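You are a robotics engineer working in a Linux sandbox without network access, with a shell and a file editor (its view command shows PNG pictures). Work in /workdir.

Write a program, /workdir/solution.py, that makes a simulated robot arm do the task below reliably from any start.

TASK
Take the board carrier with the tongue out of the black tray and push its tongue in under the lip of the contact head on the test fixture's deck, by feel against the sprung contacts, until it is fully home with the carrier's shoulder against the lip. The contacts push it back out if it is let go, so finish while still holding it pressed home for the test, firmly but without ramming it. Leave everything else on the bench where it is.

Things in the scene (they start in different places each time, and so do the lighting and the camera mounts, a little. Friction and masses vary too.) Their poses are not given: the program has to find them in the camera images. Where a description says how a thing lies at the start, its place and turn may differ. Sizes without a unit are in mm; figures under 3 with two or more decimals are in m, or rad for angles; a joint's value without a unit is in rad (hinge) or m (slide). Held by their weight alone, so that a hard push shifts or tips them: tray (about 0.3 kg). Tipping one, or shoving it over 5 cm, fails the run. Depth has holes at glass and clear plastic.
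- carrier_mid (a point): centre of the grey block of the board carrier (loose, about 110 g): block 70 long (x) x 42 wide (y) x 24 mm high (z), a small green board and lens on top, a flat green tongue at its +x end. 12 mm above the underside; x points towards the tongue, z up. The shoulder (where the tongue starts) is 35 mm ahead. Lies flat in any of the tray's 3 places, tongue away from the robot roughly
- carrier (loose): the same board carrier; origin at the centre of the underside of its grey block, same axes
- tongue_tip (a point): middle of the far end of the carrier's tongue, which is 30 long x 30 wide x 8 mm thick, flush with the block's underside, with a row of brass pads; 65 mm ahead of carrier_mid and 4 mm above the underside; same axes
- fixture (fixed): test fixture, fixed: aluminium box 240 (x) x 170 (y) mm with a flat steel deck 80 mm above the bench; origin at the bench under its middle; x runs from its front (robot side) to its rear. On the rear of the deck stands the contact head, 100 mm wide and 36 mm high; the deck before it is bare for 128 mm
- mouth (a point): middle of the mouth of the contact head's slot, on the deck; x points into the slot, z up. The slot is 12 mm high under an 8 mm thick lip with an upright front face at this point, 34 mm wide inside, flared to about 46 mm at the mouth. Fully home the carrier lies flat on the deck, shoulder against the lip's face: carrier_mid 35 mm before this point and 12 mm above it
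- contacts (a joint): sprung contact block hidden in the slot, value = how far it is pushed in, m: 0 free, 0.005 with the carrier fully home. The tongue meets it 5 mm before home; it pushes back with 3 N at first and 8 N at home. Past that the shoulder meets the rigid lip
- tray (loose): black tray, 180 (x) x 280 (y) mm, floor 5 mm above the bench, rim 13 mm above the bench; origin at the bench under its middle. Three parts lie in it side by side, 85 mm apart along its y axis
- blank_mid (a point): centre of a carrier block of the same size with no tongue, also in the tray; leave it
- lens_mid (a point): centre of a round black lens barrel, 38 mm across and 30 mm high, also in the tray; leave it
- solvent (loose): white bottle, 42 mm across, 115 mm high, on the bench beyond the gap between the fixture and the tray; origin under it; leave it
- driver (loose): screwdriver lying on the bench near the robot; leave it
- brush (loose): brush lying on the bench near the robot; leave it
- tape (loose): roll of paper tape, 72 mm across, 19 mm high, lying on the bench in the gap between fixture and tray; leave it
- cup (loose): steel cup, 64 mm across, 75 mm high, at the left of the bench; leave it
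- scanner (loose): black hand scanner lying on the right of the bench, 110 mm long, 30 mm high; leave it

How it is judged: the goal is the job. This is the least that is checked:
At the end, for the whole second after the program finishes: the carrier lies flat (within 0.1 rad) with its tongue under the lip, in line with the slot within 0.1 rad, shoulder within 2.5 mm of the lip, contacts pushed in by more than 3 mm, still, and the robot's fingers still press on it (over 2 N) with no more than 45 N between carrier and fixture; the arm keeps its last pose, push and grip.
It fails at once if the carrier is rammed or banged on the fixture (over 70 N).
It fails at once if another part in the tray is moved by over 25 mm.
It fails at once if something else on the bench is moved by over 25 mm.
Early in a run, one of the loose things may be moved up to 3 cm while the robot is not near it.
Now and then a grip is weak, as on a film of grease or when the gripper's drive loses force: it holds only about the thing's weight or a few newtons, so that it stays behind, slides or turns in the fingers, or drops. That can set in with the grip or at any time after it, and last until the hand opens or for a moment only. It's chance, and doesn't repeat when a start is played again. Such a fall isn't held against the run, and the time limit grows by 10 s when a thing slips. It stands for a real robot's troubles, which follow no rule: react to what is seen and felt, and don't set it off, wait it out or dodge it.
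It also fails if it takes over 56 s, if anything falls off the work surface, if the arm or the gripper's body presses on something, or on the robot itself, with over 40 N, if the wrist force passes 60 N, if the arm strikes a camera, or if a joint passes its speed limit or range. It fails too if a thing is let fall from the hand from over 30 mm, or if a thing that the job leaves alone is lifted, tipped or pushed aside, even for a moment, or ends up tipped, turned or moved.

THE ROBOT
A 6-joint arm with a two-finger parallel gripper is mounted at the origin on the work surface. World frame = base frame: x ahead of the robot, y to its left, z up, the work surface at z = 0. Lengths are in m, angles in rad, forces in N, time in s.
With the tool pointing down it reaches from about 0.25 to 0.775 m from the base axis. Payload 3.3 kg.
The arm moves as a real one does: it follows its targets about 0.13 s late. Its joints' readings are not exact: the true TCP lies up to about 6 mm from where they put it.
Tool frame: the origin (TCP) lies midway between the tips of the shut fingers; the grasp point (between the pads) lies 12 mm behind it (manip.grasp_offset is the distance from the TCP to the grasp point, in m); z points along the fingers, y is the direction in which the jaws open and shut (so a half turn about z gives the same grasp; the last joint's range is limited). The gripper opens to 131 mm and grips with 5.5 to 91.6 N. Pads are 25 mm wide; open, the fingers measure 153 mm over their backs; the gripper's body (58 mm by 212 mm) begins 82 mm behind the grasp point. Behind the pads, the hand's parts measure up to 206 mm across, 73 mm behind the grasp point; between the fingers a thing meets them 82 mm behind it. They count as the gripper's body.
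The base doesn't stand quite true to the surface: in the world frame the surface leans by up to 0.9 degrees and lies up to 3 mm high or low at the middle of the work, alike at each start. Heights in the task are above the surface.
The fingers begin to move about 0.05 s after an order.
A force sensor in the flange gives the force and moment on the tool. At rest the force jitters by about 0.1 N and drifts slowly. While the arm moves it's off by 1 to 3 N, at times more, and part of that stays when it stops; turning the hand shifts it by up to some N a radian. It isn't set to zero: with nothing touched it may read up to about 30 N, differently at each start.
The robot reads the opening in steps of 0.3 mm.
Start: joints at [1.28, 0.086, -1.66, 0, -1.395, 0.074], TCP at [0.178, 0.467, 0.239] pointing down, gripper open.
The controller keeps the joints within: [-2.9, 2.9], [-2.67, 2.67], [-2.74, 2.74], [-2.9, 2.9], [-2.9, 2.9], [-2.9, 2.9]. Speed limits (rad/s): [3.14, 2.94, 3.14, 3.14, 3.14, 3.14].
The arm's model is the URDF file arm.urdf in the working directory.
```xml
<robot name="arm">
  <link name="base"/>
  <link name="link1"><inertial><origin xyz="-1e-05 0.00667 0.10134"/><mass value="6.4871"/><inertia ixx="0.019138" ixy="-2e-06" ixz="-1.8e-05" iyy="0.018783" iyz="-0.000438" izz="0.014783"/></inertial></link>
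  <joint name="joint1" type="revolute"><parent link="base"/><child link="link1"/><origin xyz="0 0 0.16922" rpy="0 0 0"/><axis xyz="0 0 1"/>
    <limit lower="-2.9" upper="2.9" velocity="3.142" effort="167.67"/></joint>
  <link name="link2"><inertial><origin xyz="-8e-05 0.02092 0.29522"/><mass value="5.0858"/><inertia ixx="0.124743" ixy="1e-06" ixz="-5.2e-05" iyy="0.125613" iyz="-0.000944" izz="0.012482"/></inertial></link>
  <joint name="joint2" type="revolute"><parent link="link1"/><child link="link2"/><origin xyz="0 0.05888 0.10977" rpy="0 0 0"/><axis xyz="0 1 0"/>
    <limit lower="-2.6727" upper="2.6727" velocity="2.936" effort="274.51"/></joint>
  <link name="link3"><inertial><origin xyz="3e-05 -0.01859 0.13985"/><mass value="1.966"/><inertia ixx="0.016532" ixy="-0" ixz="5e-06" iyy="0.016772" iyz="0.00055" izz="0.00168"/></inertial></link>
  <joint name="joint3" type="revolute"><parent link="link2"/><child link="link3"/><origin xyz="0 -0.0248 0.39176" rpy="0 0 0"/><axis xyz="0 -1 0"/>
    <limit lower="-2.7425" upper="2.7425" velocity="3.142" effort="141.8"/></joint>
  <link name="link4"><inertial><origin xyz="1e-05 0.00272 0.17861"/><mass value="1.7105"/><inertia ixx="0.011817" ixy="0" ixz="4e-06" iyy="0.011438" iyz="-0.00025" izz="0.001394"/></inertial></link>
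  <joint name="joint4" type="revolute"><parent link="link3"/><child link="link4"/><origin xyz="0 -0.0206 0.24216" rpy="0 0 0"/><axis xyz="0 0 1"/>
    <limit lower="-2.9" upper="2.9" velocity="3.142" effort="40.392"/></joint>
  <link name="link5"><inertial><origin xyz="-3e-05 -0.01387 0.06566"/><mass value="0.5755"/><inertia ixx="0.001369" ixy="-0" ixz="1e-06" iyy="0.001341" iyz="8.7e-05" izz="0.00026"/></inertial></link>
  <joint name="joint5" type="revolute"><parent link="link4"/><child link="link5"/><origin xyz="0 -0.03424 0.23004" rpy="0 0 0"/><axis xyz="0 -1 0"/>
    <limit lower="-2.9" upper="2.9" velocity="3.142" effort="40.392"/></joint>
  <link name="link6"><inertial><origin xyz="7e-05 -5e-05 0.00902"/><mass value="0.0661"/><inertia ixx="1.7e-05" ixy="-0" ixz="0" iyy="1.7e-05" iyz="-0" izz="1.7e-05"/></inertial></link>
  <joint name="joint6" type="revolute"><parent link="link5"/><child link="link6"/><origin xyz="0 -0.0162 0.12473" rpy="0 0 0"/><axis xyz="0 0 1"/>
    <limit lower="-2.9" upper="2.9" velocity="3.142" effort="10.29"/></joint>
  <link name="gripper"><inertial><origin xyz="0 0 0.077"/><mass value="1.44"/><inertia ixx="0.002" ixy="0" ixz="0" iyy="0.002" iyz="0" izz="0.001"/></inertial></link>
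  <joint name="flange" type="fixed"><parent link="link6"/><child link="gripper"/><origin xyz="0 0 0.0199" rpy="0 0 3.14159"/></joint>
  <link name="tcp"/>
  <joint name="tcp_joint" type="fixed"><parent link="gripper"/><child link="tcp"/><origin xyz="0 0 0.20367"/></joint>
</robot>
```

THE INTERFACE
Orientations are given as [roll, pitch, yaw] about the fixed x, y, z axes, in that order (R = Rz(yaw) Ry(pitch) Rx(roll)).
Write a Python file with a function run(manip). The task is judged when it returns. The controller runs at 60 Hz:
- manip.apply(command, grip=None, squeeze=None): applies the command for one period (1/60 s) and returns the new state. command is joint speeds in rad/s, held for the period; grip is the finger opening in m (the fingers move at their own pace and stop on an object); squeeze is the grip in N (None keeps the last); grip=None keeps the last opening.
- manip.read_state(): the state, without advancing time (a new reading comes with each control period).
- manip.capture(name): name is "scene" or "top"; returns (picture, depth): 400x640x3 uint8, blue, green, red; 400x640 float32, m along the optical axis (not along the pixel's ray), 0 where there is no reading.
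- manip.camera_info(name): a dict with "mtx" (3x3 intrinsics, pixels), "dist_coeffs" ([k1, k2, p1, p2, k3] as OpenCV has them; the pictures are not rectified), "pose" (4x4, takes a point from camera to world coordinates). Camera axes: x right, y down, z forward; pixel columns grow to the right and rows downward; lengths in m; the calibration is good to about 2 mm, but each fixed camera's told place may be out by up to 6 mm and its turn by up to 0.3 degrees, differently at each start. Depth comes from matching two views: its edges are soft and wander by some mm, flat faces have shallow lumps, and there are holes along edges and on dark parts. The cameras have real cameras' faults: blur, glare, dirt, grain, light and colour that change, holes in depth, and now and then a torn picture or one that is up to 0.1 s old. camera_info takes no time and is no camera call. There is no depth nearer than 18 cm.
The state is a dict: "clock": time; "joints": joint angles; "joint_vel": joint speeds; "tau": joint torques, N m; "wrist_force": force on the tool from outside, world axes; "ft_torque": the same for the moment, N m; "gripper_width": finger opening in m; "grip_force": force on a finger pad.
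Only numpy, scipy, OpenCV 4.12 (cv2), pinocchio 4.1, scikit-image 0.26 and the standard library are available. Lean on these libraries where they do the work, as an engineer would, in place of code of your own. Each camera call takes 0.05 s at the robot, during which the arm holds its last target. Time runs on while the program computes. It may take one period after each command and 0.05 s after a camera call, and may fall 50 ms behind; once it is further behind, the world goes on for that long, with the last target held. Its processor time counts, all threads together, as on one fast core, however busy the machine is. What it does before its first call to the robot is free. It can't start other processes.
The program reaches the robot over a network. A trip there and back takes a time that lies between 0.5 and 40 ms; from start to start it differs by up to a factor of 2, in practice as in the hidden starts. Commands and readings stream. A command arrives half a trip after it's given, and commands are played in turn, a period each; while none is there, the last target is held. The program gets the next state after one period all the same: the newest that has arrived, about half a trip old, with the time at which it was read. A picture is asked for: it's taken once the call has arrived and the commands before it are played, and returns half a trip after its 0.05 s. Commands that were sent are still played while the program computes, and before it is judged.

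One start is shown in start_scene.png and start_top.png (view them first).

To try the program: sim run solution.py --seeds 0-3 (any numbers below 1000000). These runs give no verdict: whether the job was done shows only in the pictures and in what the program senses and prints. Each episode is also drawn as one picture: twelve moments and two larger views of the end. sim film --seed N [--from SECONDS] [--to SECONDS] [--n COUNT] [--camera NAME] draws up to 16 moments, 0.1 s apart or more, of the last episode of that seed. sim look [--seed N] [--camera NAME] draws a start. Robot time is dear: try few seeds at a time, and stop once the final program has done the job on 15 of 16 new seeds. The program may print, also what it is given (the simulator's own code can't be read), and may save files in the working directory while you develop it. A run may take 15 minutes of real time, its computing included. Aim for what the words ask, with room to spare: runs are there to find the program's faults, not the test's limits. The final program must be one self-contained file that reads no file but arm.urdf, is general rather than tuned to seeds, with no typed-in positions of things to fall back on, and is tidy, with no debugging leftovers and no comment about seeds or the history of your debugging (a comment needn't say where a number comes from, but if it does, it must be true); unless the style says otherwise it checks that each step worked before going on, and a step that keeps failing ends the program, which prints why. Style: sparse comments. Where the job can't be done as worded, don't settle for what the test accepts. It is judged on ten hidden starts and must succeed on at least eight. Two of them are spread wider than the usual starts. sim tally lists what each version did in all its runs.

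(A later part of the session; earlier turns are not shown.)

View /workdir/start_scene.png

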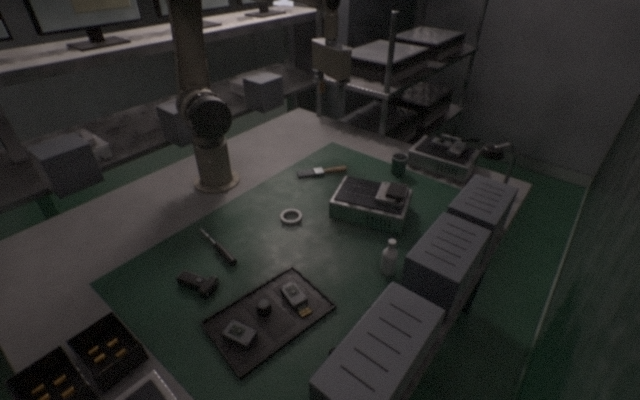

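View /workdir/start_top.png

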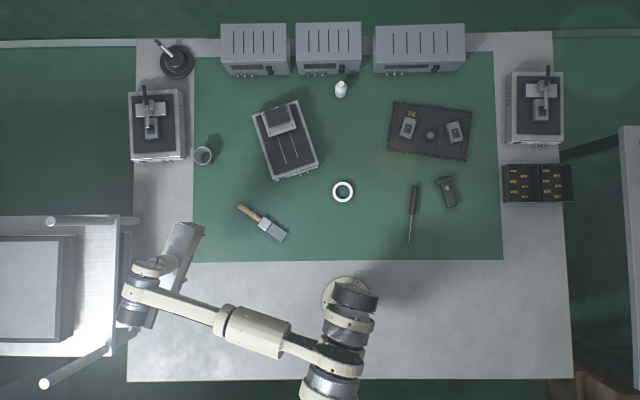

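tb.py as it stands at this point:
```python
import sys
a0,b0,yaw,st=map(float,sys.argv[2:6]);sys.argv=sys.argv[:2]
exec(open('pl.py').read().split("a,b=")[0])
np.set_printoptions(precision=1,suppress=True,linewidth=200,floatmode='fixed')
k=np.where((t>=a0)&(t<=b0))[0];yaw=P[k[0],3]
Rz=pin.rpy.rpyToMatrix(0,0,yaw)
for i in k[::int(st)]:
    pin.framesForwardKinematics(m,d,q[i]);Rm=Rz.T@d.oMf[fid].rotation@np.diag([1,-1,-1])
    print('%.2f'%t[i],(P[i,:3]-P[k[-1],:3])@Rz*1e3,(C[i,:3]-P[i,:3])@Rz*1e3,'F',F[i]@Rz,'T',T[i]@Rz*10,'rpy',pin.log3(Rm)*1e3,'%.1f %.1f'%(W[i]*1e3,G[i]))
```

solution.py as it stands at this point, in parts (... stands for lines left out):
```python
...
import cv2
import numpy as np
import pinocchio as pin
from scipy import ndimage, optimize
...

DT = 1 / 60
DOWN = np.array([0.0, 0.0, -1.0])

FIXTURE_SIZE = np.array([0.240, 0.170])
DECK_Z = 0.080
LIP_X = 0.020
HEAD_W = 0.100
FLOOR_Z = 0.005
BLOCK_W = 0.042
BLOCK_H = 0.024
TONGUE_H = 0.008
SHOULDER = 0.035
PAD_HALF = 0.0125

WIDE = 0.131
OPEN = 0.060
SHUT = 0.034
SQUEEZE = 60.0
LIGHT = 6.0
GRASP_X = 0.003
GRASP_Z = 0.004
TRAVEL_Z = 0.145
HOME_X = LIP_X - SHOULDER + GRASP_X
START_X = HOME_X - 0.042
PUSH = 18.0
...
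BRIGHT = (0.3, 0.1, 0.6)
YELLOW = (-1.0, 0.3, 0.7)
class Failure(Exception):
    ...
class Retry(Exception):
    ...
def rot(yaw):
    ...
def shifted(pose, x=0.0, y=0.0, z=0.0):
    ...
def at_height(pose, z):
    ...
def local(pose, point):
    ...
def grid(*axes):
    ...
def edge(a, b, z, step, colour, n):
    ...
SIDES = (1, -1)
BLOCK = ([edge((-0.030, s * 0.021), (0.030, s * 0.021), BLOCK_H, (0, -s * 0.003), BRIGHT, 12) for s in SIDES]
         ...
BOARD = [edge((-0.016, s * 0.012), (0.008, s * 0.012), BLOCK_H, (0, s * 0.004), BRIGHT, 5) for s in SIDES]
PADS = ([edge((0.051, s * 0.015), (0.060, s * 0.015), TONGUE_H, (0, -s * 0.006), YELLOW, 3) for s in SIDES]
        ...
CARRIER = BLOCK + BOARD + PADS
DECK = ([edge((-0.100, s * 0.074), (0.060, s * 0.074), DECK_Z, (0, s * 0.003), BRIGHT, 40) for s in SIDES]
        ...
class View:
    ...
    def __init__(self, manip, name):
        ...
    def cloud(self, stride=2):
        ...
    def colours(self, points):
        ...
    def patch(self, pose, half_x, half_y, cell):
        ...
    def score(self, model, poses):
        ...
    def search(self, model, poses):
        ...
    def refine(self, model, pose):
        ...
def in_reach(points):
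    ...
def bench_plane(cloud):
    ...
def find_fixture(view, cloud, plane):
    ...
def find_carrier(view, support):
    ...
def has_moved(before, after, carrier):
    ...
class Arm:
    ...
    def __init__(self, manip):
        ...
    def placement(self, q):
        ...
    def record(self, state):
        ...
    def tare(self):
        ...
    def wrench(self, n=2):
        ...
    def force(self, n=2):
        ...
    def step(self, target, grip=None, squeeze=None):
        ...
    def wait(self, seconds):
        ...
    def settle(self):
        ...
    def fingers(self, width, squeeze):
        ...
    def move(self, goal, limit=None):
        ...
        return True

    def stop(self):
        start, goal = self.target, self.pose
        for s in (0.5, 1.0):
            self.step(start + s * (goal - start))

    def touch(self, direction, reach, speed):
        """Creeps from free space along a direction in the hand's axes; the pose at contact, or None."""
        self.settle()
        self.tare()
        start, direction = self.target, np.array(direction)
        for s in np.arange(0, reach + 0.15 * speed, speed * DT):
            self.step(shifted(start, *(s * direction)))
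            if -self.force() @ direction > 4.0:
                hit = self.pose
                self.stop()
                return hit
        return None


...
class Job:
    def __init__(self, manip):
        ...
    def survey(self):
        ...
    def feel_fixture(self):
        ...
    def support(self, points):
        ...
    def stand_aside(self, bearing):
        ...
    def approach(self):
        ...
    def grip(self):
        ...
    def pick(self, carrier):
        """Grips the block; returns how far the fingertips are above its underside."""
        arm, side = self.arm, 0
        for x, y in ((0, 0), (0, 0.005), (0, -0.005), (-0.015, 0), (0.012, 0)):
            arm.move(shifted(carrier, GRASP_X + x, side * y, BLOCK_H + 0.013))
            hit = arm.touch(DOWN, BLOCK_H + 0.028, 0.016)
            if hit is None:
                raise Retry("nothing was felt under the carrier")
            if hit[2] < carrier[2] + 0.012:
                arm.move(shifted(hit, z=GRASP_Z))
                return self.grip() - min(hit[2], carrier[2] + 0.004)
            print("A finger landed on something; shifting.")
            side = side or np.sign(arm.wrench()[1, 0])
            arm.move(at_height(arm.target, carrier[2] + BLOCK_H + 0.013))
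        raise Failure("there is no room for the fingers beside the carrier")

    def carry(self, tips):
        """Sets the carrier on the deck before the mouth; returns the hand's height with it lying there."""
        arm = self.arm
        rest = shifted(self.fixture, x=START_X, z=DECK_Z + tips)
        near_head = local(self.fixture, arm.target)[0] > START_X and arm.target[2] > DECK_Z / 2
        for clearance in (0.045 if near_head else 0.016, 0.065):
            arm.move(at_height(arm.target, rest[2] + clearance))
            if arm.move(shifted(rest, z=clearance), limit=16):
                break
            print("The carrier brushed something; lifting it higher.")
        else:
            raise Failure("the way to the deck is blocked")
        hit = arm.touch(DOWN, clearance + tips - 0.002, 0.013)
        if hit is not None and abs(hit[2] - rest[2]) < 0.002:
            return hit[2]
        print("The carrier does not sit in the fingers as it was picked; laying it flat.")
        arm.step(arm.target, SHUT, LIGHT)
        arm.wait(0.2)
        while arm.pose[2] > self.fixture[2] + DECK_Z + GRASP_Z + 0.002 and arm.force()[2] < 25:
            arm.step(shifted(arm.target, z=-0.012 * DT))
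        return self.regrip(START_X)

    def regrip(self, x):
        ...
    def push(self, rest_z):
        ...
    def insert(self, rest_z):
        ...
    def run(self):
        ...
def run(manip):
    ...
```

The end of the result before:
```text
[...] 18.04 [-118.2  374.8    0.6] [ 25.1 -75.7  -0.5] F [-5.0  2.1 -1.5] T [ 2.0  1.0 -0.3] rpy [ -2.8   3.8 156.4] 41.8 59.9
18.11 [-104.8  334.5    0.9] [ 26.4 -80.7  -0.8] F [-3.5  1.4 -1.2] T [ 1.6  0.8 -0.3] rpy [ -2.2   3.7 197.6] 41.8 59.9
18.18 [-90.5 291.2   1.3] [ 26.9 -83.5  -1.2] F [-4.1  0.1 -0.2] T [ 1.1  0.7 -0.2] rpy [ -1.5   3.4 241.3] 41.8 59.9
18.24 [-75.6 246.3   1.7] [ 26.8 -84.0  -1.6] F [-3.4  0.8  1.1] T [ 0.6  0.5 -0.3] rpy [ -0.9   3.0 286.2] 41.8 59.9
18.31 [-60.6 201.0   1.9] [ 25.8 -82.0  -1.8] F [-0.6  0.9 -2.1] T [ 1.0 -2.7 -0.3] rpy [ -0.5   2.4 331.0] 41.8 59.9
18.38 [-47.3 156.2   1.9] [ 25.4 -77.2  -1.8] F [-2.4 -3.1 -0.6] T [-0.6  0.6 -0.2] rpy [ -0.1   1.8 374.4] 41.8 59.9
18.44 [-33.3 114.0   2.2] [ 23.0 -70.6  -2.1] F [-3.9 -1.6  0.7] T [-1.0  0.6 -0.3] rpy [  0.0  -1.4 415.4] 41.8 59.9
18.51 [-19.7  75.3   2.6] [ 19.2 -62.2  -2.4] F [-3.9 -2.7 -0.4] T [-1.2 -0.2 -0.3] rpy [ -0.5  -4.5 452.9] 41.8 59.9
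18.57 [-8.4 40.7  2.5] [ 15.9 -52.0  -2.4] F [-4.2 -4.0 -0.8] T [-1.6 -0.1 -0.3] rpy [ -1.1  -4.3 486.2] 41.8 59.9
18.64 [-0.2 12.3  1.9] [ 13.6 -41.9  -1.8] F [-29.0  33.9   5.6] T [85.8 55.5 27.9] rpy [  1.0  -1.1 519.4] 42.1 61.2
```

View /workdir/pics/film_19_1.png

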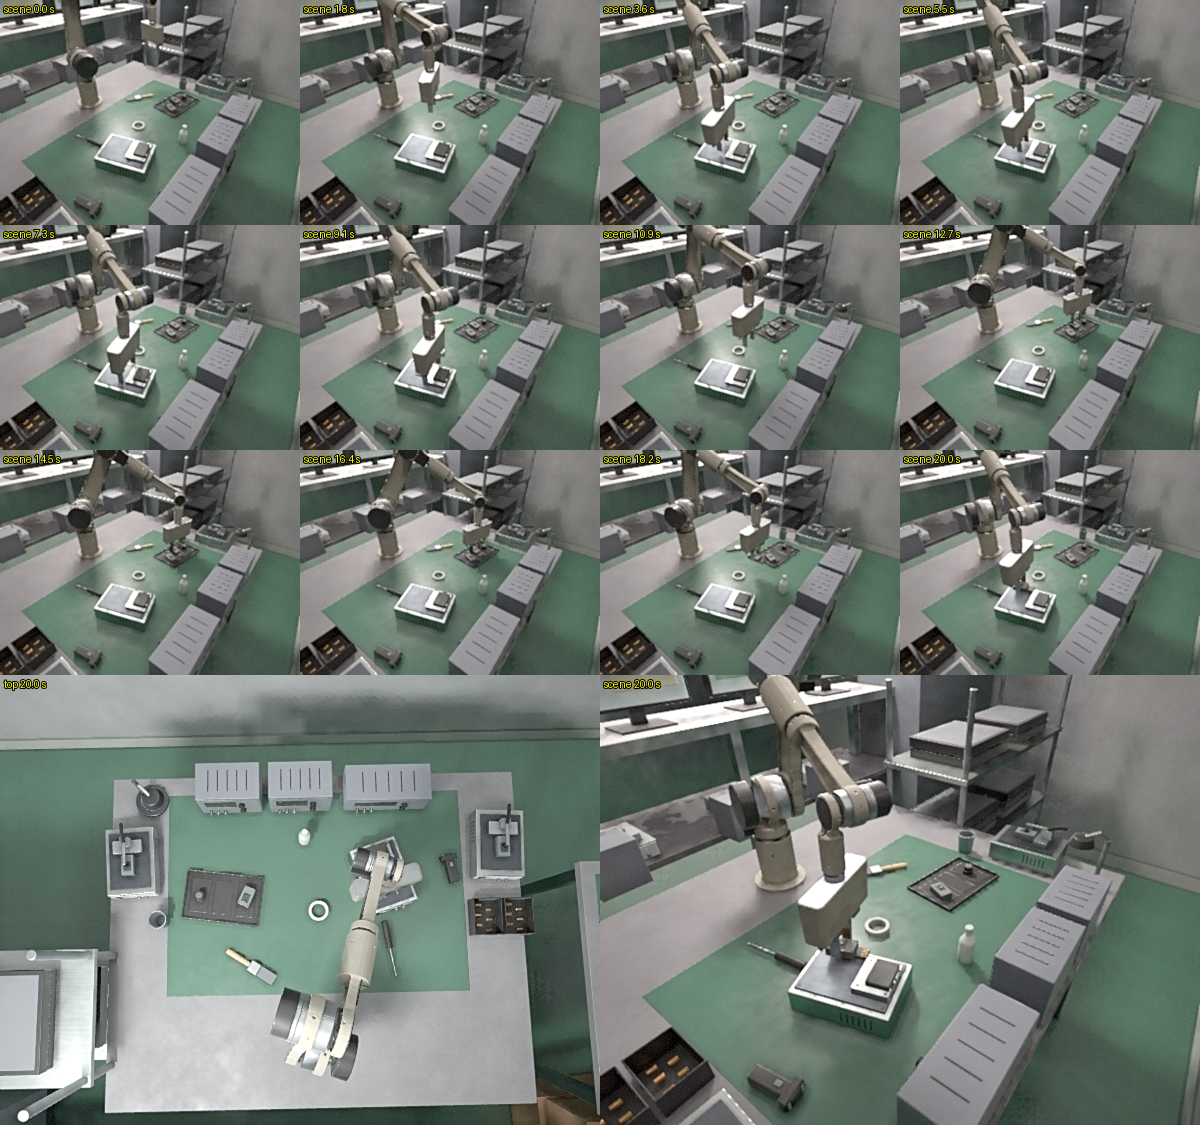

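```bash
cd /workdir; python3 tb.py logs/1991908.pkl 19.6 25 0 7; python3 pl.py logs/1991908.pkl
```

View /workdir/pics/p.png

```text
19.60 [-43.2  -0.3   3.1] [-0.4  0.3 -2.0] F [ 0.1 -1.6 -1.5] T [-0.1  0.0  0.1] rpy [-0.6 -0.8 -0.0] 41.8 60.0
19.72 [-43.2  -0.3   1.5] [-0.3  0.3 -2.0] F [ 0.5 -1.1 -1.2] T [-0.1  0.0  0.1] rpy [-0.6 -0.8  0.0] 41.8 60.0
19.83 [-43.3  -0.3  -0.1] [-0.3  0.2 -2.0] F [ 0.7 -1.5 -1.3] T [-0.0  0.0  0.2] rpy [-0.6 -0.7  0.0] 41.8 60.0
19.95 [-43.3  -0.3  -0.3] [0.0 0.0 0.1] F [-2.2  1.0 18.2] T [8.1 6.1 0.3] rpy [-0.6 -0.7  0.0] 41.8 60.0
20.07 [-43.3  -0.3  -0.3] [0.0 0.0 1.0] F [-2.4  1.1 18.0] T [8.0 6.2 0.3] rpy [-0.6 -0.7  0.1] 41.8 60.0
20.18 [-43.3  -0.3  -0.3] [1.0 0.1 1.4] F [-2.3  0.8 18.1] T [8.0 6.1 0.1] rpy [-0.6 -0.7  0.1] 41.8 60.0
20.30 [-43.0  -0.4  -0.3] [2.4 0.3 1.8] F [-1.0 -0.2  3.7] T [2.3 3.3 0.3] rpy [-0.7 -1.0  0.1] 41.8 60.0
20.42 [-42.0  -0.8  -0.2] [3.3 0.8 1.8] F [-0.0 -1.2 -1.8] T [0.1 0.4 0.2] rpy [-0.8 -1.3 -0.9] 41.8 60.0
20.53 [-40.3  -1.6   0.4] [3.6 1.6 1.2] F [-0.1 -1.6 -1.5] T [-0.3  0.3  0.1] rpy [-0.4 -0.4 -2.9] 41.8 60.0
20.65 [-37.6  -1.7   1.0] [3.0 1.7 0.4] F [-0.1 -1.4 -1.6] T [-0.0  0.0  0.1] rpy [-0.6 -0.8 -2.7] 41.8 60.0
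20.77 [-34.9  -1.1   1.3] [ 2.3  1.1 -0.0] F [-0.9 -1.5 -2.2] T [-0.1  0.0  0.1] rpy [-0.6 -0.9 -1.5] 41.8 60.0
20.88 [-32.5  -0.6   1.4] [ 2.0  0.6 -0.3] F [ 0.3 -1.0 -1.6] T [-0.0  0.1  0.1] rpy [-0.6 -0.8 -0.6] 41.8 60.0
21.00 [-30.3  -0.4   1.5] [ 1.9  0.3 -0.4] F [ 0.1 -0.9 -1.6] T [-0.0  0.0  0.2] rpy [-0.6 -0.8 -0.1] 41.8 60.0
21.12 [-28.1  -0.3   1.4] [ 1.8  0.2 -0.5] F [-0.1 -1.2 -1.5] T [0.0 0.0 0.2] rpy [-0.6 -0.8  0.1] 41.8 60.0
21.23 [-26.0  -0.2   1.3] [ 1.8  0.2 -0.5] F [ 0.1 -1.1 -1.5] T [0.0 0.1 0.1] rpy [-0.6 -0.8  0.2] 41.8 60.0
21.35 [-24.0  -0.2   1.2] [ 1.7  0.2 -0.5] F [-0.1 -1.2 -1.9] T [-0.0  0.0  0.1] rpy [-0.6 -0.7  0.2] 41.8 60.0
21.47 [-21.9  -0.2   1.1] [ 1.1  0.2 -0.5] F [ 0.1 -0.8 -1.5] T [ 0.0 -0.0  0.0] rpy [-0.6 -0.8  0.2] 41.8 60.0
21.58 [-20.5  -0.2   1.0] [ 0.8  0.2 -0.5] F [ 0.0 -1.3 -1.3] T [-0.0 -0.0  0.2] rpy [-0.5 -0.7  0.2] 41.8 60.0
21.70 [-19.4  -0.2   0.9] [ 0.9  0.2 -0.5] F [ 0.2 -1.2 -1.2] T [-0.0  0.0  0.1] rpy [-0.5 -0.7  0.1] 41.8 60.0
21.82 [-18.2  -0.2   0.8] [ 0.9  0.2 -0.6] F [ 0.1 -1.1 -1.0] T [-0.1 -0.1  0.2] rpy [-0.5 -0.8  0.1] 41.8 60.0
21.93 [-17.0  -0.2   0.7] [ 0.9  0.2 -0.6] F [-0.2 -1.3 -0.9] T [-0.1  0.1  0.1] rpy [-0.6 -0.8  0.1] 41.8 60.0
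22.05 [-15.8  -0.2   0.6] [ 0.9  0.2 -0.6] F [ 0.3 -1.1 -2.0] T [-0.0  0.0  0.2] rpy [-0.5 -0.7  0.1] 41.8 60.0
22.17 [-14.7  -0.2   0.5] [ 0.9  0.2 -0.5] F [-0.1 -1.6 -2.1] T [-0.1  0.0  0.1] rpy [-0.5 -0.7  0.1] 41.8 60.0
22.28 [-13.5  -0.2   0.3] [ 0.9  0.2 -0.5] F [-0.1 -0.8 -1.3] T [-0.0  0.1  0.2] rpy [-0.5 -0.7  0.1] 41.8 60.0
22.40 [-12.3  -0.2   0.2] [ 0.9  0.2 -0.6] F [-0.6 -1.0 -1.6] T [-0.0  0.1  0.2] rpy [-0.5 -0.7  0.1] 41.8 60.0
22.52 [-11.2  -0.2   0.1] [ 0.9  0.2 -0.5] F [-0.0 -1.5 -1.4] T [-0.1  0.1  0.2] rpy [-0.5 -0.7  0.1] 41.8 60.0
22.63 [-10.0  -0.2  -0.0] [ 0.9  0.2 -0.6] F [ 0.0 -1.4 -1.3] T [-0.1  0.0  0.1] rpy [-0.5 -0.7  0.1] 41.8 60.0
22.75 [-8.8 -0.2 -0.1] [ 0.9  0.2 -0.6] F [ 0.4 -1.1 -1.4] T [ 0.0 -0.0  0.1] rpy [-0.5 -0.7  0.1] 41.8 60.0
22.87 [-7.7 -0.2 -0.2] [ 0.9  0.2 -0.6] F [-0.3 -1.0 -0.9] T [0.3 1.0 0.2] rpy [-0.5 -0.7  0.1] 41.8 60.0
22.98 [-6.5 -0.3 -0.2] [ 0.8  0.2 -0.7] F [ 0.1 -1.0  0.7] T [0.5 1.7 0.1] rpy [-0.6 -0.8  0.1] 41.8 60.0
23.10 [-5.3 -0.3 -0.2] [ 0.8  0.3 -0.7] F [-1.0 -0.9  1.4] T [0.7 2.3 0.2] rpy [-0.6 -0.9  0.1] 41.8 60.0
23.22 [-4.8 -0.2 -0.2] [ 1.5  0.2 -0.5] F [-4.4 -1.6  4.5] T [0.0 9.9 0.4] rpy [-0.0  0.6 -0.2] 41.8 60.0
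23.33 [-3.7 -0.2 -0.2] [ 1.6  0.2 -0.3] F [-4.8 -2.2  4.0] T [-0.2 11.4  0.4] rpy [ 0.0  0.8 -0.2] 41.8 60.0
23.45 [-2.9 -0.2 -0.2] [ 1.9  0.2 -0.1] F [-6.1 -1.9  2.8] T [-1.2 12.7  0.4] rpy [ 0.3  1.4 -0.4] 41.8 60.0
23.57 [-2.0 -0.1 -0.2] [2.2 0.1 0.0] F [-6.6 -2.2  2.5] T [-1.8 14.0  0.2] rpy [ 0.6  2.1 -0.6] 41.8 60.0
23.68 [-1.1 -0.1 -0.2] [2.5 0.1 0.1] F [-7.5 -2.5  2.4] T [-2.2 15.5  0.2] rpy [ 0.8  2.7 -0.7] 41.8 60.0
23.80 [-0.2 -0.1 -0.2] [2.7 0.1 0.2] F [-8.6 -2.3  2.6] T [-2.6 17.0  0.0] rpy [ 1.0  3.3 -0.9] 41.8 60.0
23.92 [ 0.0 -0.0 -0.2] [ 3.4 -0.0  0.4] F [-13.5  -3.6   5.2] T [-5.2 25.7  0.6] rpy [ 1.8  5.3 -1.2] 41.8 60.0
24.03 [ 0.0 -0.0 -0.2] [ 3.8 -0.1  0.7] F [-15.8  -3.6   5.5] T [-4.9 30.0  1.2] rpy [ 2.6  7.1 -1.4] 41.8 60.0
24.15 [ 0.0 -0.0 -0.1] [ 4.0 -0.2  1.0] F [-16.5  -3.3   4.3] T [-4.6 31.3  1.4] rpy [ 3.0  8.0 -1.5] 41.8 60.0
24.27 [ 0.0 -0.0 -0.0] [ 4.2 -0.3  1.1] F [-16.5  -3.1   3.3] T [-4.5 31.7  1.4] rpy [ 3.2  8.6 -1.5] 41.8 60.0
24.38 [ 0.0 -0.0  0.0] [ 4.2 -0.3  1.1] F [-16.5  -2.9   2.8] T [-4.6 31.9  1.4] rpy [ 3.4  8.9 -1.5] 41.8 60.0
24.50 [-0.0 -0.0  0.0] [ 4.2 -0.3  1.1] F [-16.5  -3.1   2.8] T [-4.6 31.9  1.5] rpy [ 3.4  9.0 -1.5] 41.8 60.0
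```

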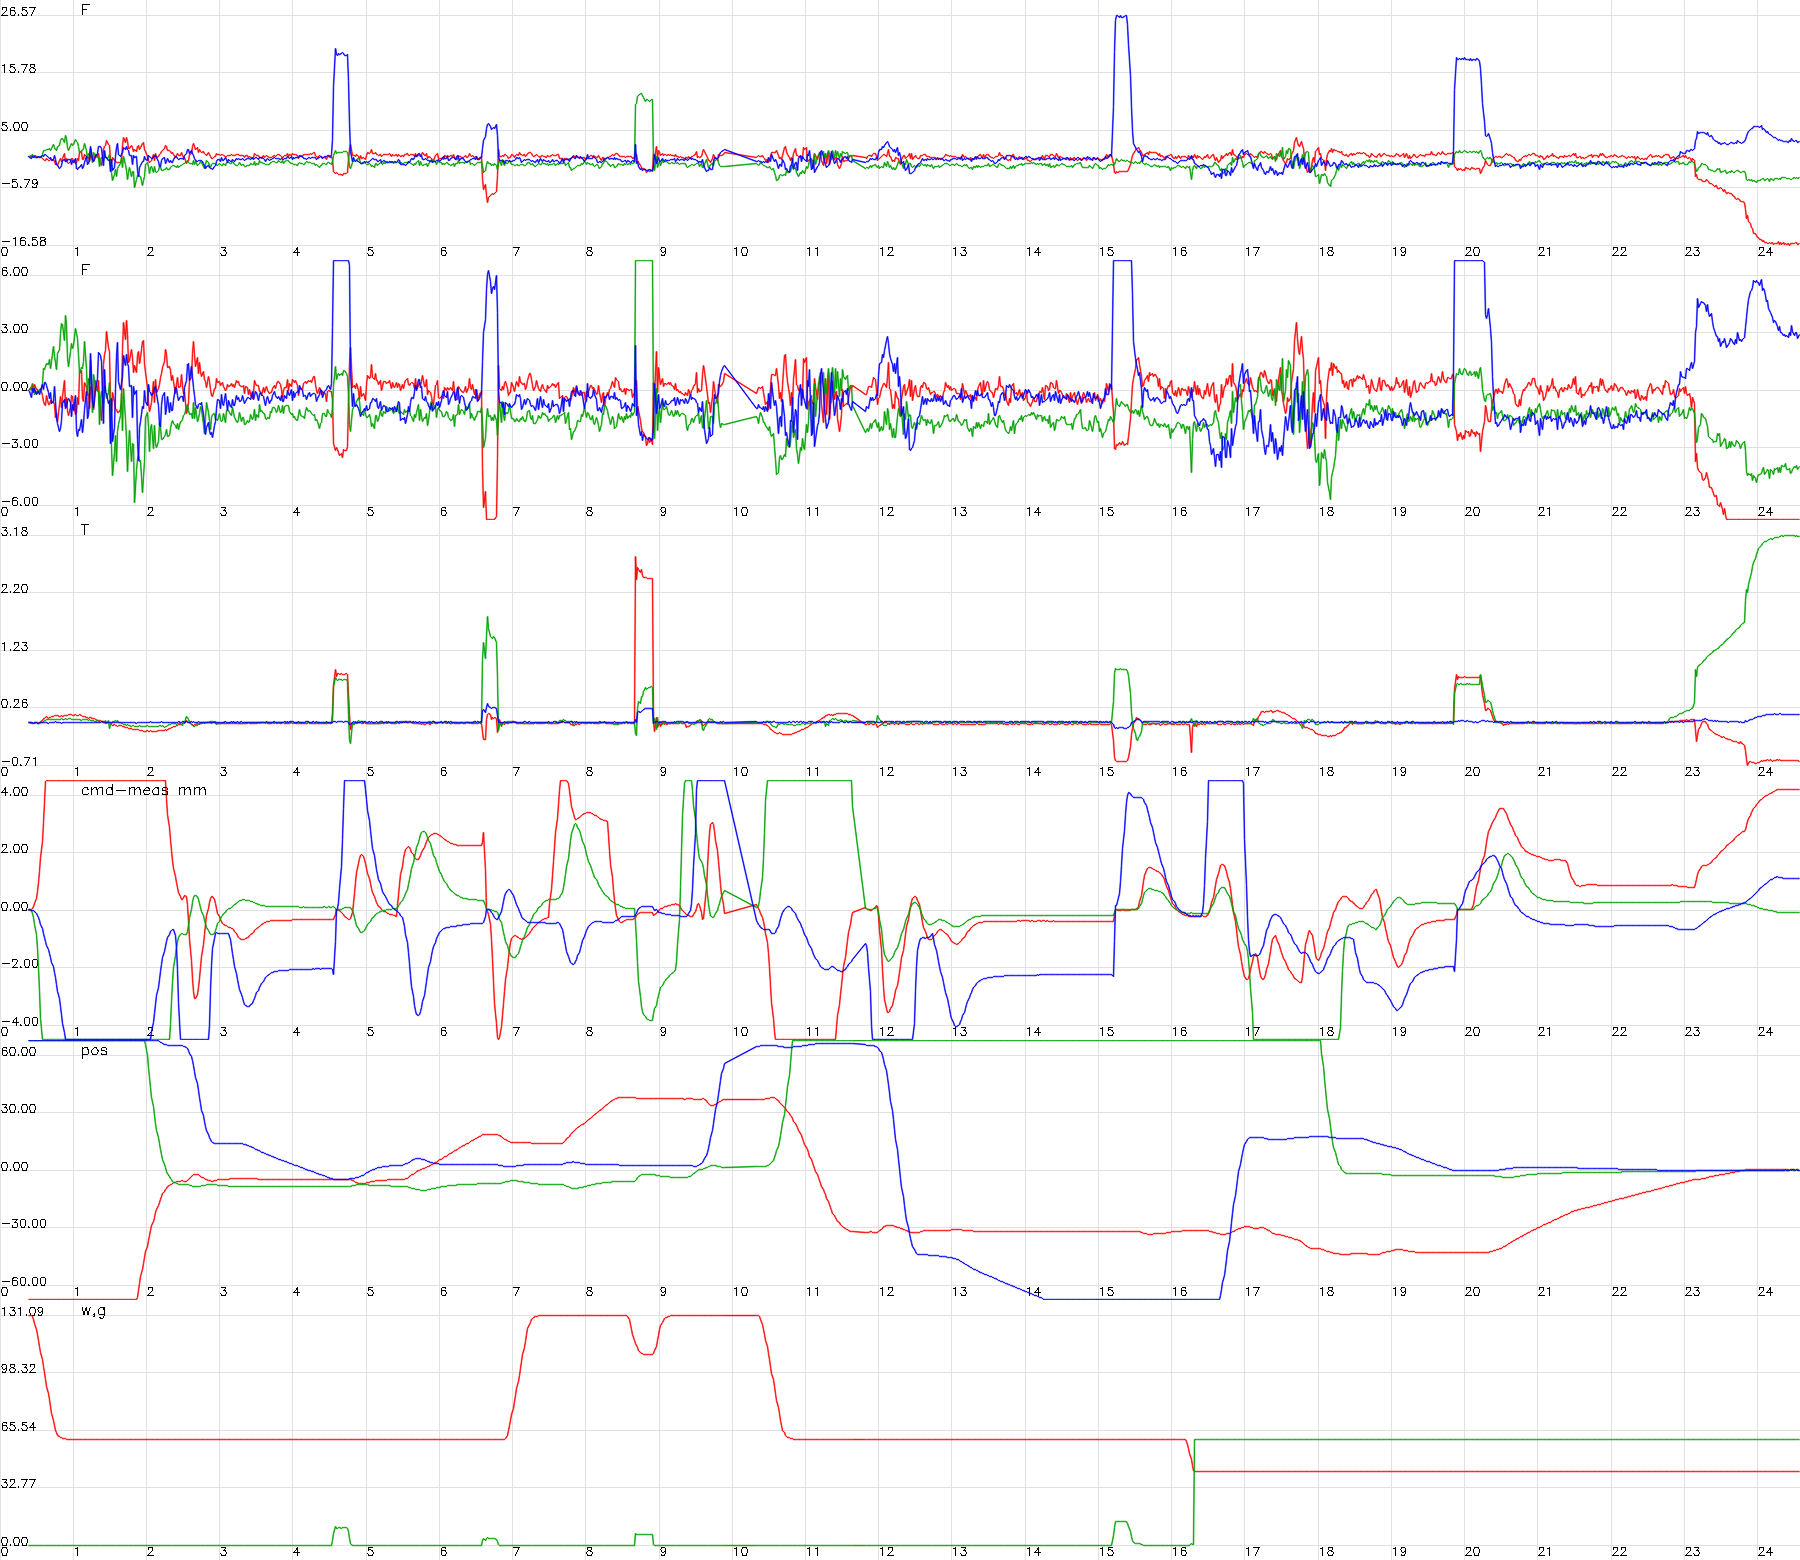

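```bash
cd /workdir; python3 - <<'E'
s=open('solution.py').read()
s=s.replace('''    def touch(self, direction''','''    def lift_off(self, goal):
        """Rises from a contact to a pose just above it, first pulling until the joints' friction lets go."""
        start = self.pose[2]
        while self.pose[2] < start + 0.0005 and self.target[2] < start + 0.009:
            self.step(shifted(self.target, z=0.025 * DT))
        self.move(goal)

    def touch(self, direction''')
s=s.replace("arm.move(shifted(hit, z=GRASP_Z))","arm.lift_off(shifted(hit, z=GRASP_Z))")
s=s.replace('''        near_head = local(self.fixture, arm.target)[0] > START_X and arm.target[2] > DECK_Z / 2
        for clearance in (0.045 if near_head else 0.016, 0.065):
''','''        for clearance in (HEAD_H + 0.008, HEAD_H + 0.050):
''')
s=s.replace('''        hit = arm.touch(DOWN, clearance + tips - 0.002, 0.013)
''','''        clearance -= 0.024
        arm.move(shifted(rest, z=clearance), limit=10)
        hit = arm.touch(DOWN, clearance + 0.003, 0.014)
''')
s=s.replace("HEAD_W = 0.100\n","HEAD_W = 0.100\nHEAD_H = 0.036\n")
open('solution.py','w').write(s)
E
cat solution.py log.py > dev.py; sim run dev.py --seeds 0-2,4-8 | grep -v drawn
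```

```text
seed 0: ran (25.82 s, 0.23 s of it while the program computed)
  peaks (forces smoothed over 0.04 s; joint_speed as a share of its limit): {'wrist_N': 23.7, 'joint_speed': 0.56}
  printed:
     9.6 feel_fixture None (array([ 0.577,  0.213,  0.   , -0.344]), array([-6.554,  0.18 , -5.597,  0.   ]), array([ 0.006, -0.003]))
     11.4 approach [ 0.554 -0.265  0.001  0.073] 
     15.9 pick 0.0049 (0.38081421865152065, 0.041752)
     20.2 carry 0.0788 4.431839807664567
     24.5 push home (array([-2.029,  0.341,  4.594]), array([-16.798,   1.471,   3.58 ]), 59.81792092323303)
    The carrier is home, held with 17 N.
    logs/2004465.pkl
seed 1: ran (26.97 s, 0.17 s of it while the program computed)
  peaks (forces smoothed over 0.04 s; joint_speed as a share of its limit): {'wrist_N': 23.31, 'joint_speed': 0.68}
  printed:
     9.7 feel_fixture None (array([ 0.546, -0.223,  0.   ,  0.316]), array([  3.892, -10.494,  -3.823,   0.   ]), array([0.006, 0.001]))
     11.7 approach [ 0.465  0.345  0.002 -0.262] 
     16.6 pick 0.0043 (-3.8472429665017978, 0.041752)
     21.1 carry 0.0808 4.600029806365646
     25.7 push home (array([ 0.578, -0.003,  4.761]), array([-16.914,  -1.392,   3.916]), 59.97278809547424)
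    The carrier is home, held with 17 N.
    logs/2004272.pkl
seed 2: ran (28.19 s, 0.1 s of it while the program computed)
  peaks (forces smoothed over 0.04 s; joint_speed as a share of its limit): {'wrist_N': 24.98, 'joint_speed': 0.42}
  printed:
     9.3 feel_fixture None (array([ 0.555,  0.215,  0.   , -0.284]), array([-10.302,   0.055,  -5.668,   0.   ]), array([ 0.011, -0.001]))
     11.0 approach [ 0.549 -0.234  0.001 -0.203] 
     15.5 pick 0.005 (0.7509389781297295, 0.041752)
    The carrier does not sit in the fingers as it was picked; laying it flat.
     21.7 regrip 0.0787 4.328520274789749
     21.7 carry 0.0787 4.328520274789749
     26.9 push home (array([7.476, 0.022, 3.82 ]), array([-16.67 ,  -0.081,   4.188]), 60.00350832939148)
    The carrier is home, held with 17 N.
    logs/2006606.pkl
seed 4: ran (25.92 s, 0.15 s of it while the program computed)
  peaks (forces smoothed over 0.04 s; joint_speed as a share of its limit): {'wrist_N': 24.82, 'joint_speed': 0.4}
  printed:
     9.8 feel_fixture None (array([ 0.589,  0.229,  0.   , -0.299]), array([ 2.772,  3.618, -5.666,  0.   ]), array([ 0.004, -0.004]))
     11.6 approach [ 0.538 -0.264  0.001 -0.303] 
     16.1 pick 0.005 (-0.0565609734911373, 0.041752)
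     20.6 carry 0.079 4.640899753301481
     24.6 push home (array([-4.545,  0.301,  4.944]), array([-16.773,  -0.841,   4.141]), 60.002124309539795)
    The carrier is home, held with 17 N.
    logs/2004319.pkl
seed 5: ran (27.12 s, 0.26 s of it while the program computed)
  peaks (forces smoothed over 0.04 s; joint_speed as a share of its limit): {'wrist_N': 20.37, 'joint_speed': 0.65}
  printed:
     9.9 feel_fixture None (array([ 0.53 , -0.238,  0.   , -0.155]), array([ 1.031,  1.476, -3.842,  0.   ]), array([ 0.006, -0.004]))
     11.9 approach [ 0.571  0.287 -0.    -0.257] 
     16.4 pick 0.0046 (-0.9277403578053962, 0.041752)
     20.8 carry 0.0808 4.645494432775454
     25.8 push home (array([ 2.018, -0.081,  5.167]), array([-17.128,  -0.808,   4.257]), 59.9907249212265)
    The carrier is home, held with 17 N.
    logs/2010419.pkl
seed 6: ran (26.23 s, 0.13 s of it while the program computed)
  peaks (forces smoothed over 0.04 s; joint_speed as a share of its limit): {'wrist_N': 26.66, 'joint_speed': 0.38}
  printed:
     9.5 feel_fixture None (array([ 0.564,  0.214,  0.   , -0.086]), array([ 0.148,  4.755, -5.642,  0.   ]), array([ 0.008, -0.007]))
     11.2 approach [ 0.531 -0.219  0.003 -0.687] 
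     16.0 pick 0.0049 (-1.4589355713945096, 0.041752)
     20.3 carry 0.079 4.606913381570488
     24.9 push home (array([1.269, 0.207, 4.928]), array([-16.417,   0.81 ,   4.362]), 59.93852376937866)
    The carrier is home, held with 16 N.
    logs/2010799.pkl
seed 7: ran (26.85 s, 0.21 s of it while the program computed)
  peaks (forces smoothed over 0.04 s; joint_speed as a share of its limit): {'wrist_N': 27.8, 'joint_speed': 0.62}
  printed:
     9.8 feel_fixture None (array([ 0.55 , -0.201,  0.   , -0.191]), array([-1.701,  3.809, -3.908,  0.   ]), array([ 0.007, -0.003]))
     11.6 approach [ 0.451  0.233 -0.001 -0.14 ] 
     16.5 pick 0.0043 (-0.9409254281130177, 0.041752)
     20.7 carry 0.0805 4.453052631275545
     25.6 push home (array([ 1.591, -0.085,  6.219]), array([-17.585,  -0.331,   6.781]), 60.00229775905609)
    The carrier is home, held with 18 N.
    logs/2011826.pkl
seed 8: ran (25.88 s, 0.16 s of it while the program computed)
  peaks (forces smoothed over 0.04 s; joint_speed as a share of its limit): {'wrist_N': 21.67, 'joint_speed': 0.43}
  printed:
     9.4 feel_fixture None (array([0.553, 0.266, 0.   , 0.2  ]), array([-3.818,  3.824, -5.953,  0.   ]), array([ 0.01 , -0.007]))
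     11.3 approach [ 0.559 -0.316  0.004 -0.276] 
     16.0 pick 0.0051 (-2.2032597553167803, 0.041752)
     20.5 carry 0.0789 4.89349926594973
     24.6 push home (array([-3.952,  0.129,  4.996]), array([-16.465,  -0.36 ,   4.243]), 59.9926632642746)
    The carrier is home, held with 16 N.
    logs/2012781.pkl
8 run
```

```bash
cd /workdir; python3 pl.py logs/2006606.pkl 15 27; python3 tb.py logs/2006606.pkl 17.6 22 0 6; sim film --seed 2 --from 15.5 --to 22 --n 12
```

View /workdir/pics/p.png

```text
17.61 [ 0.4 -3.0 44.9] [-0.7  2.8 -1.5] F [-1.4 -0.7 -0.6] T [ 2.1 -0.6  0.2] rpy [ 1.9 -2.2  0.0] 42.1 16.0
17.71 [-0.1 -1.5 44.1] [ -0.2   1.3 -10.0] F [-0.9 -2.1 -1.0] T [ 1.3 -1.2  0.2] rpy [ 0.9 -1.2 -2.9] 42.1 16.0
17.81 [ 1.3 -0.1 39.2] [ -1.6  -0.1 -17.7] F [-1.0 -0.9  0.6] T [ 1.3 -1.5  0.1] rpy [ 2.4 -2.8 -4.3] 42.1 16.0
17.91 [ 1.6  0.2 27.1] [-1.9 -0.4 -7.5] F [-1.3 -2.0 -1.5] T [ 1.4 -1.5  0.2] rpy [ 2.3 -2.6 -4.7] 42.1 16.0
18.01 [-0.3 -1.6 19.9] [ 0.0  1.4 -0.2] F [-1.8 -2.2 -2.1] T [ 0.7 -0.8  0.2] rpy [-2.8  2.4 -4.7] 42.1 16.0
18.11 [-0.1 -0.9 19.4] [-0.1  0.8  0.3] F [-1.4 -1.2 -1.3] T [ 1.0 -1.2  0.1] rpy [-1.6  1.3 -4.1] 42.1 16.0
18.21 [-0.1 -0.5 19.4] [-0.1  0.4  0.3] F [-1.2 -1.5 -0.9] T [ 1.0 -1.1  0.1] rpy [-1.1  0.7 -3.5] 42.1 16.0
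18.31 [-0.1 -0.3 19.4] [-0.1  0.2 -0.4] F [-1.2 -1.1 -0.6] T [ 0.9 -1.1  0.2] rpy [-0.8  0.5 -3.2] 42.1 16.0
18.41 [ 0.2  0.1 19.4] [-0.4 -0.3 -1.8] F [-1.3 -1.1 -0.7] T [ 1.0 -1.2  0.1] rpy [ 0.3 -0.6 -3.1] 42.1 16.0
18.51 [ 0.6  0.5 19.1] [-0.8 -0.7 -2.9] F [-1.4 -1.0 -1.5] T [ 1.0 -1.2  0.2] rpy [ 1.7 -2.0 -3.0] 42.1 16.0
18.61 [ 0.5  0.5 18.2] [-0.8 -0.6 -3.4] F [-1.7 -1.6 -1.2] T [ 0.9 -1.2  0.1] rpy [ 2.2 -2.6 -3.0] 42.1 16.0
18.71 [ 0.4  0.4 16.5] [-0.6 -0.5 -3.1] F [-1.4 -1.3 -0.9] T [ 1.0 -1.2  0.1] rpy [ 1.8 -2.2 -3.0] 42.1 16.0
18.81 [ 0.2  0.2 14.6] [-0.5 -0.3 -2.6] F [-1.3 -1.3 -0.9] T [ 1.0 -1.2  0.1] rpy [ 1.2 -1.5 -3.0] 42.1 16.0
18.91 [ 0.1  0.1 12.8] [-0.4 -0.3 -2.3] F [-1.2 -1.3 -1.5] T [ 0.9 -1.2  0.1] rpy [ 0.7 -1.1 -3.0] 42.1 16.0
19.01 [ 0.1  0.1 11.3] [-0.3 -0.2 -2.2] F [-1.8 -1.3 -1.5] T [ 1.0 -1.2  0.0] rpy [ 0.6 -0.9 -3.0] 42.1 16.0
19.11 [0.1 0.1 9.9] [-0.3 -0.2 -2.1] F [-1.2 -1.3 -1.1] T [ 1.0 -1.2  0.1] rpy [ 0.5 -0.9 -3.0] 42.1 16.0
19.21 [0.1 0.1 8.5] [-0.3 -0.2 -2.1] F [-1.7 -1.2 -1.0] T [ 1.0 -1.3  0.2] rpy [ 0.5 -0.9 -3.0] 42.1 16.0
19.31 [0.1 0.1 7.0] [-0.3 -0.2 -2.1] F [-1.3 -1.4 -1.0] T [ 1.0 -1.2  0.1] rpy [ 0.5 -0.8 -3.0] 42.1 16.0
19.41 [0.1 0.1 5.6] [-0.3 -0.2 -2.1] F [-1.5 -1.6 -1.7] T [ 1.0 -1.2  0.2] rpy [ 0.5 -0.8 -3.0] 42.1 16.0
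19.51 [0.1 0.1 4.2] [-0.3 -0.2 -2.1] F [-1.2 -1.4 -1.4] T [ 1.1 -1.2  0.1] rpy [ 0.5 -0.8 -3.0] 42.1 16.0
19.61 [0.1 0.1 2.8] [-0.3 -0.2 -2.1] F [-1.7 -1.8 -1.1] T [ 0.9 -1.1  0.1] rpy [ 0.5 -0.8 -3.0] 42.1 16.0
19.71 [0.1 0.1 1.4] [-0.3 -0.2 -2.1] F [-1.5 -2.0 -0.9] T [ 1.0 -1.2  0.1] rpy [ 0.5 -0.8 -3.0] 42.1 16.0
19.81 [0.2 0.1 0.3] [-0.4 -0.3 -2.3] F [-1.6 -1.9  1.5] T [-0.9 -1.1  0.1] rpy [ 0.6 -1.0 -3.0] 42.1 16.0
19.91 [ 0.2  0.2 -1.1] [-0.5 -0.3 -2.4] F [-1.6 -2.1  1.0] T [-0.8 -1.2  0.2] rpy [ 0.8 -1.2 -3.0] 42.1 16.0
20.01 [ 0.2  0.2 -2.6] [-0.4 -0.3 -2.3] F [-1.5 -2.1  1.2] T [ 0.1 -1.3  0.1] rpy [ 0.8 -1.1 -3.0] 42.1 16.0
20.11 [ 0.3  0.3 -3.6] [-0.5 -0.4 -1.7] F [-3.6 -2.3 11.1] T [-1.4  2.8 -0.1] rpy [ 0.8 -1.2 -3.0] 42.1 6.0
20.21 [ 0.3  0.3 -3.7] [-0.5 -0.4 -1.6] F [-3.8 -3.4 11.7] T [-3.5  2.8 -0.2] rpy [ 0.8 -1.2 -3.0] 42.1 6.0
20.31 [ 0.4  0.4 -4.3] [-0.6 -0.5 -1.0] F [-1.5 -1.6  0.3] T [ 1.3 -1.2  0.1] rpy [ 1.3 -1.6 -3.0] 42.1 5.4
20.41 [ 0.0  0.0 -5.1] [-0.3 -0.2 -0.2] F [-1.3 -1.7 -0.3] T [ 1.0 -1.2  0.2] rpy [ 0.4 -0.7 -3.0] 55.0 0.0
20.51 [-0.0 -0.0 -5.3] [-0.2 -0.1 -0.0] F [-1.4 -1.5 -0.2] T [ 1.0 -1.3  0.1] rpy [ 0.2 -0.5 -3.0] 59.3 0.0
20.61 [-0.0 -0.0 -5.3] [-0.2 -0.1 -0.0] F [-1.3 -1.6  0.1] T [ 1.1 -1.2  0.1] rpy [ 0.2 -0.5 -3.0] 59.9 0.0
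20.71 [-0.0 -0.0 -5.3] [-0.2 -0.1  2.5] F [-1.3 -1.6 -0.1] T [ 1.2 -1.2  0.1] rpy [ 0.2 -0.5 -3.0] 59.9 0.0
20.81 [-0.0 -0.0 -5.3] [-0.2 -0.1  3.9] F [-1.5 -1.8 -0.0] T [ 1.1 -1.2  0.2] rpy [ 0.2 -0.5 -3.0] 59.9 0.0
20.91 [-0.8 -0.8 -5.3] [0.6 0.7 3.9] F [-1.7 -1.7  0.1] T [ 0.9 -1.1  0.1] rpy [-2.1  1.7 -3.0] 59.9 0.0
21.01 [-1.3 -1.3 -4.6] [1.0 1.1 3.3] F [-1.2 -0.9  0.2] T [ 1.0 -1.2  0.1] rpy [-3.0  2.6 -3.0] 59.9 0.0
21.11 [-1.1 -1.1 -3.5] [0.9 1.0 2.2] F [-1.6 -1.0 -0.1] T [ 1.0 -1.2  0.1] rpy [-2.2  1.9 -3.0] 59.9 0.0
21.21 [-0.5 -0.5 -2.3] [0.3 0.4 0.9] F [-1.9 -1.5  0.3] T [ 1.1 -1.4 -0.0] rpy [-0.8  0.5 -3.0] 59.9 0.0
21.31 [-0.2 -0.2 -1.6] [-0.1  0.0  0.2] F [-1.7 -1.2 -0.3] T [ 1.1 -1.2  0.1] rpy [-0.0 -0.3 -3.0] 59.9 0.0
21.41 [-0.1 -0.1 -1.3] [-0.2 -0.1 -0.1] F [-1.4 -1.7 -0.4] T [ 1.1 -1.3  0.1] rpy [ 0.2 -0.6 -3.0] 59.9 0.0
21.51 [-0.0 -0.0 -1.2] [-0.2 -0.1 -0.2] F [-1.5 -1.4 -0.4] T [ 1.1 -1.1  0.1] rpy [ 0.3 -0.7 -3.0] 59.9 0.0
21.61 [ 0.0  0.0 -1.1] [-0.3 -0.2 -0.3] F [-1.5 -1.4 -0.5] T [ 1.1 -1.2  0.1] rpy [ 0.4 -0.7 -3.0] 48.8 0.0
21.71 [ 0.0  0.0 -1.0] [-0.3 -0.2 -0.3] F [-1.2 -1.2 -1.0] T [ 1.1 -1.1  0.1] rpy [ 0.4 -0.7 -3.0] 41.8 60.0
21.81 [ 0.0  0.0 -1.0] [-0.3 -0.2  0.1] F [-1.7 -1.2 -1.2] T [ 1.1 -1.1  0.1] rpy [ 0.4 -0.7 -3.0] 41.8 60.0
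21.91 [-0.0 -0.0 -0.7] [-0.2 -0.1  0.6] F [-1.2 -1.8 -1.1] T [ 1.1 -1.2  0.1] rpy [ 0.1 -0.5 -3.0] 42.1 8.7
picture: /workdir/pics/part_1_2.png
```

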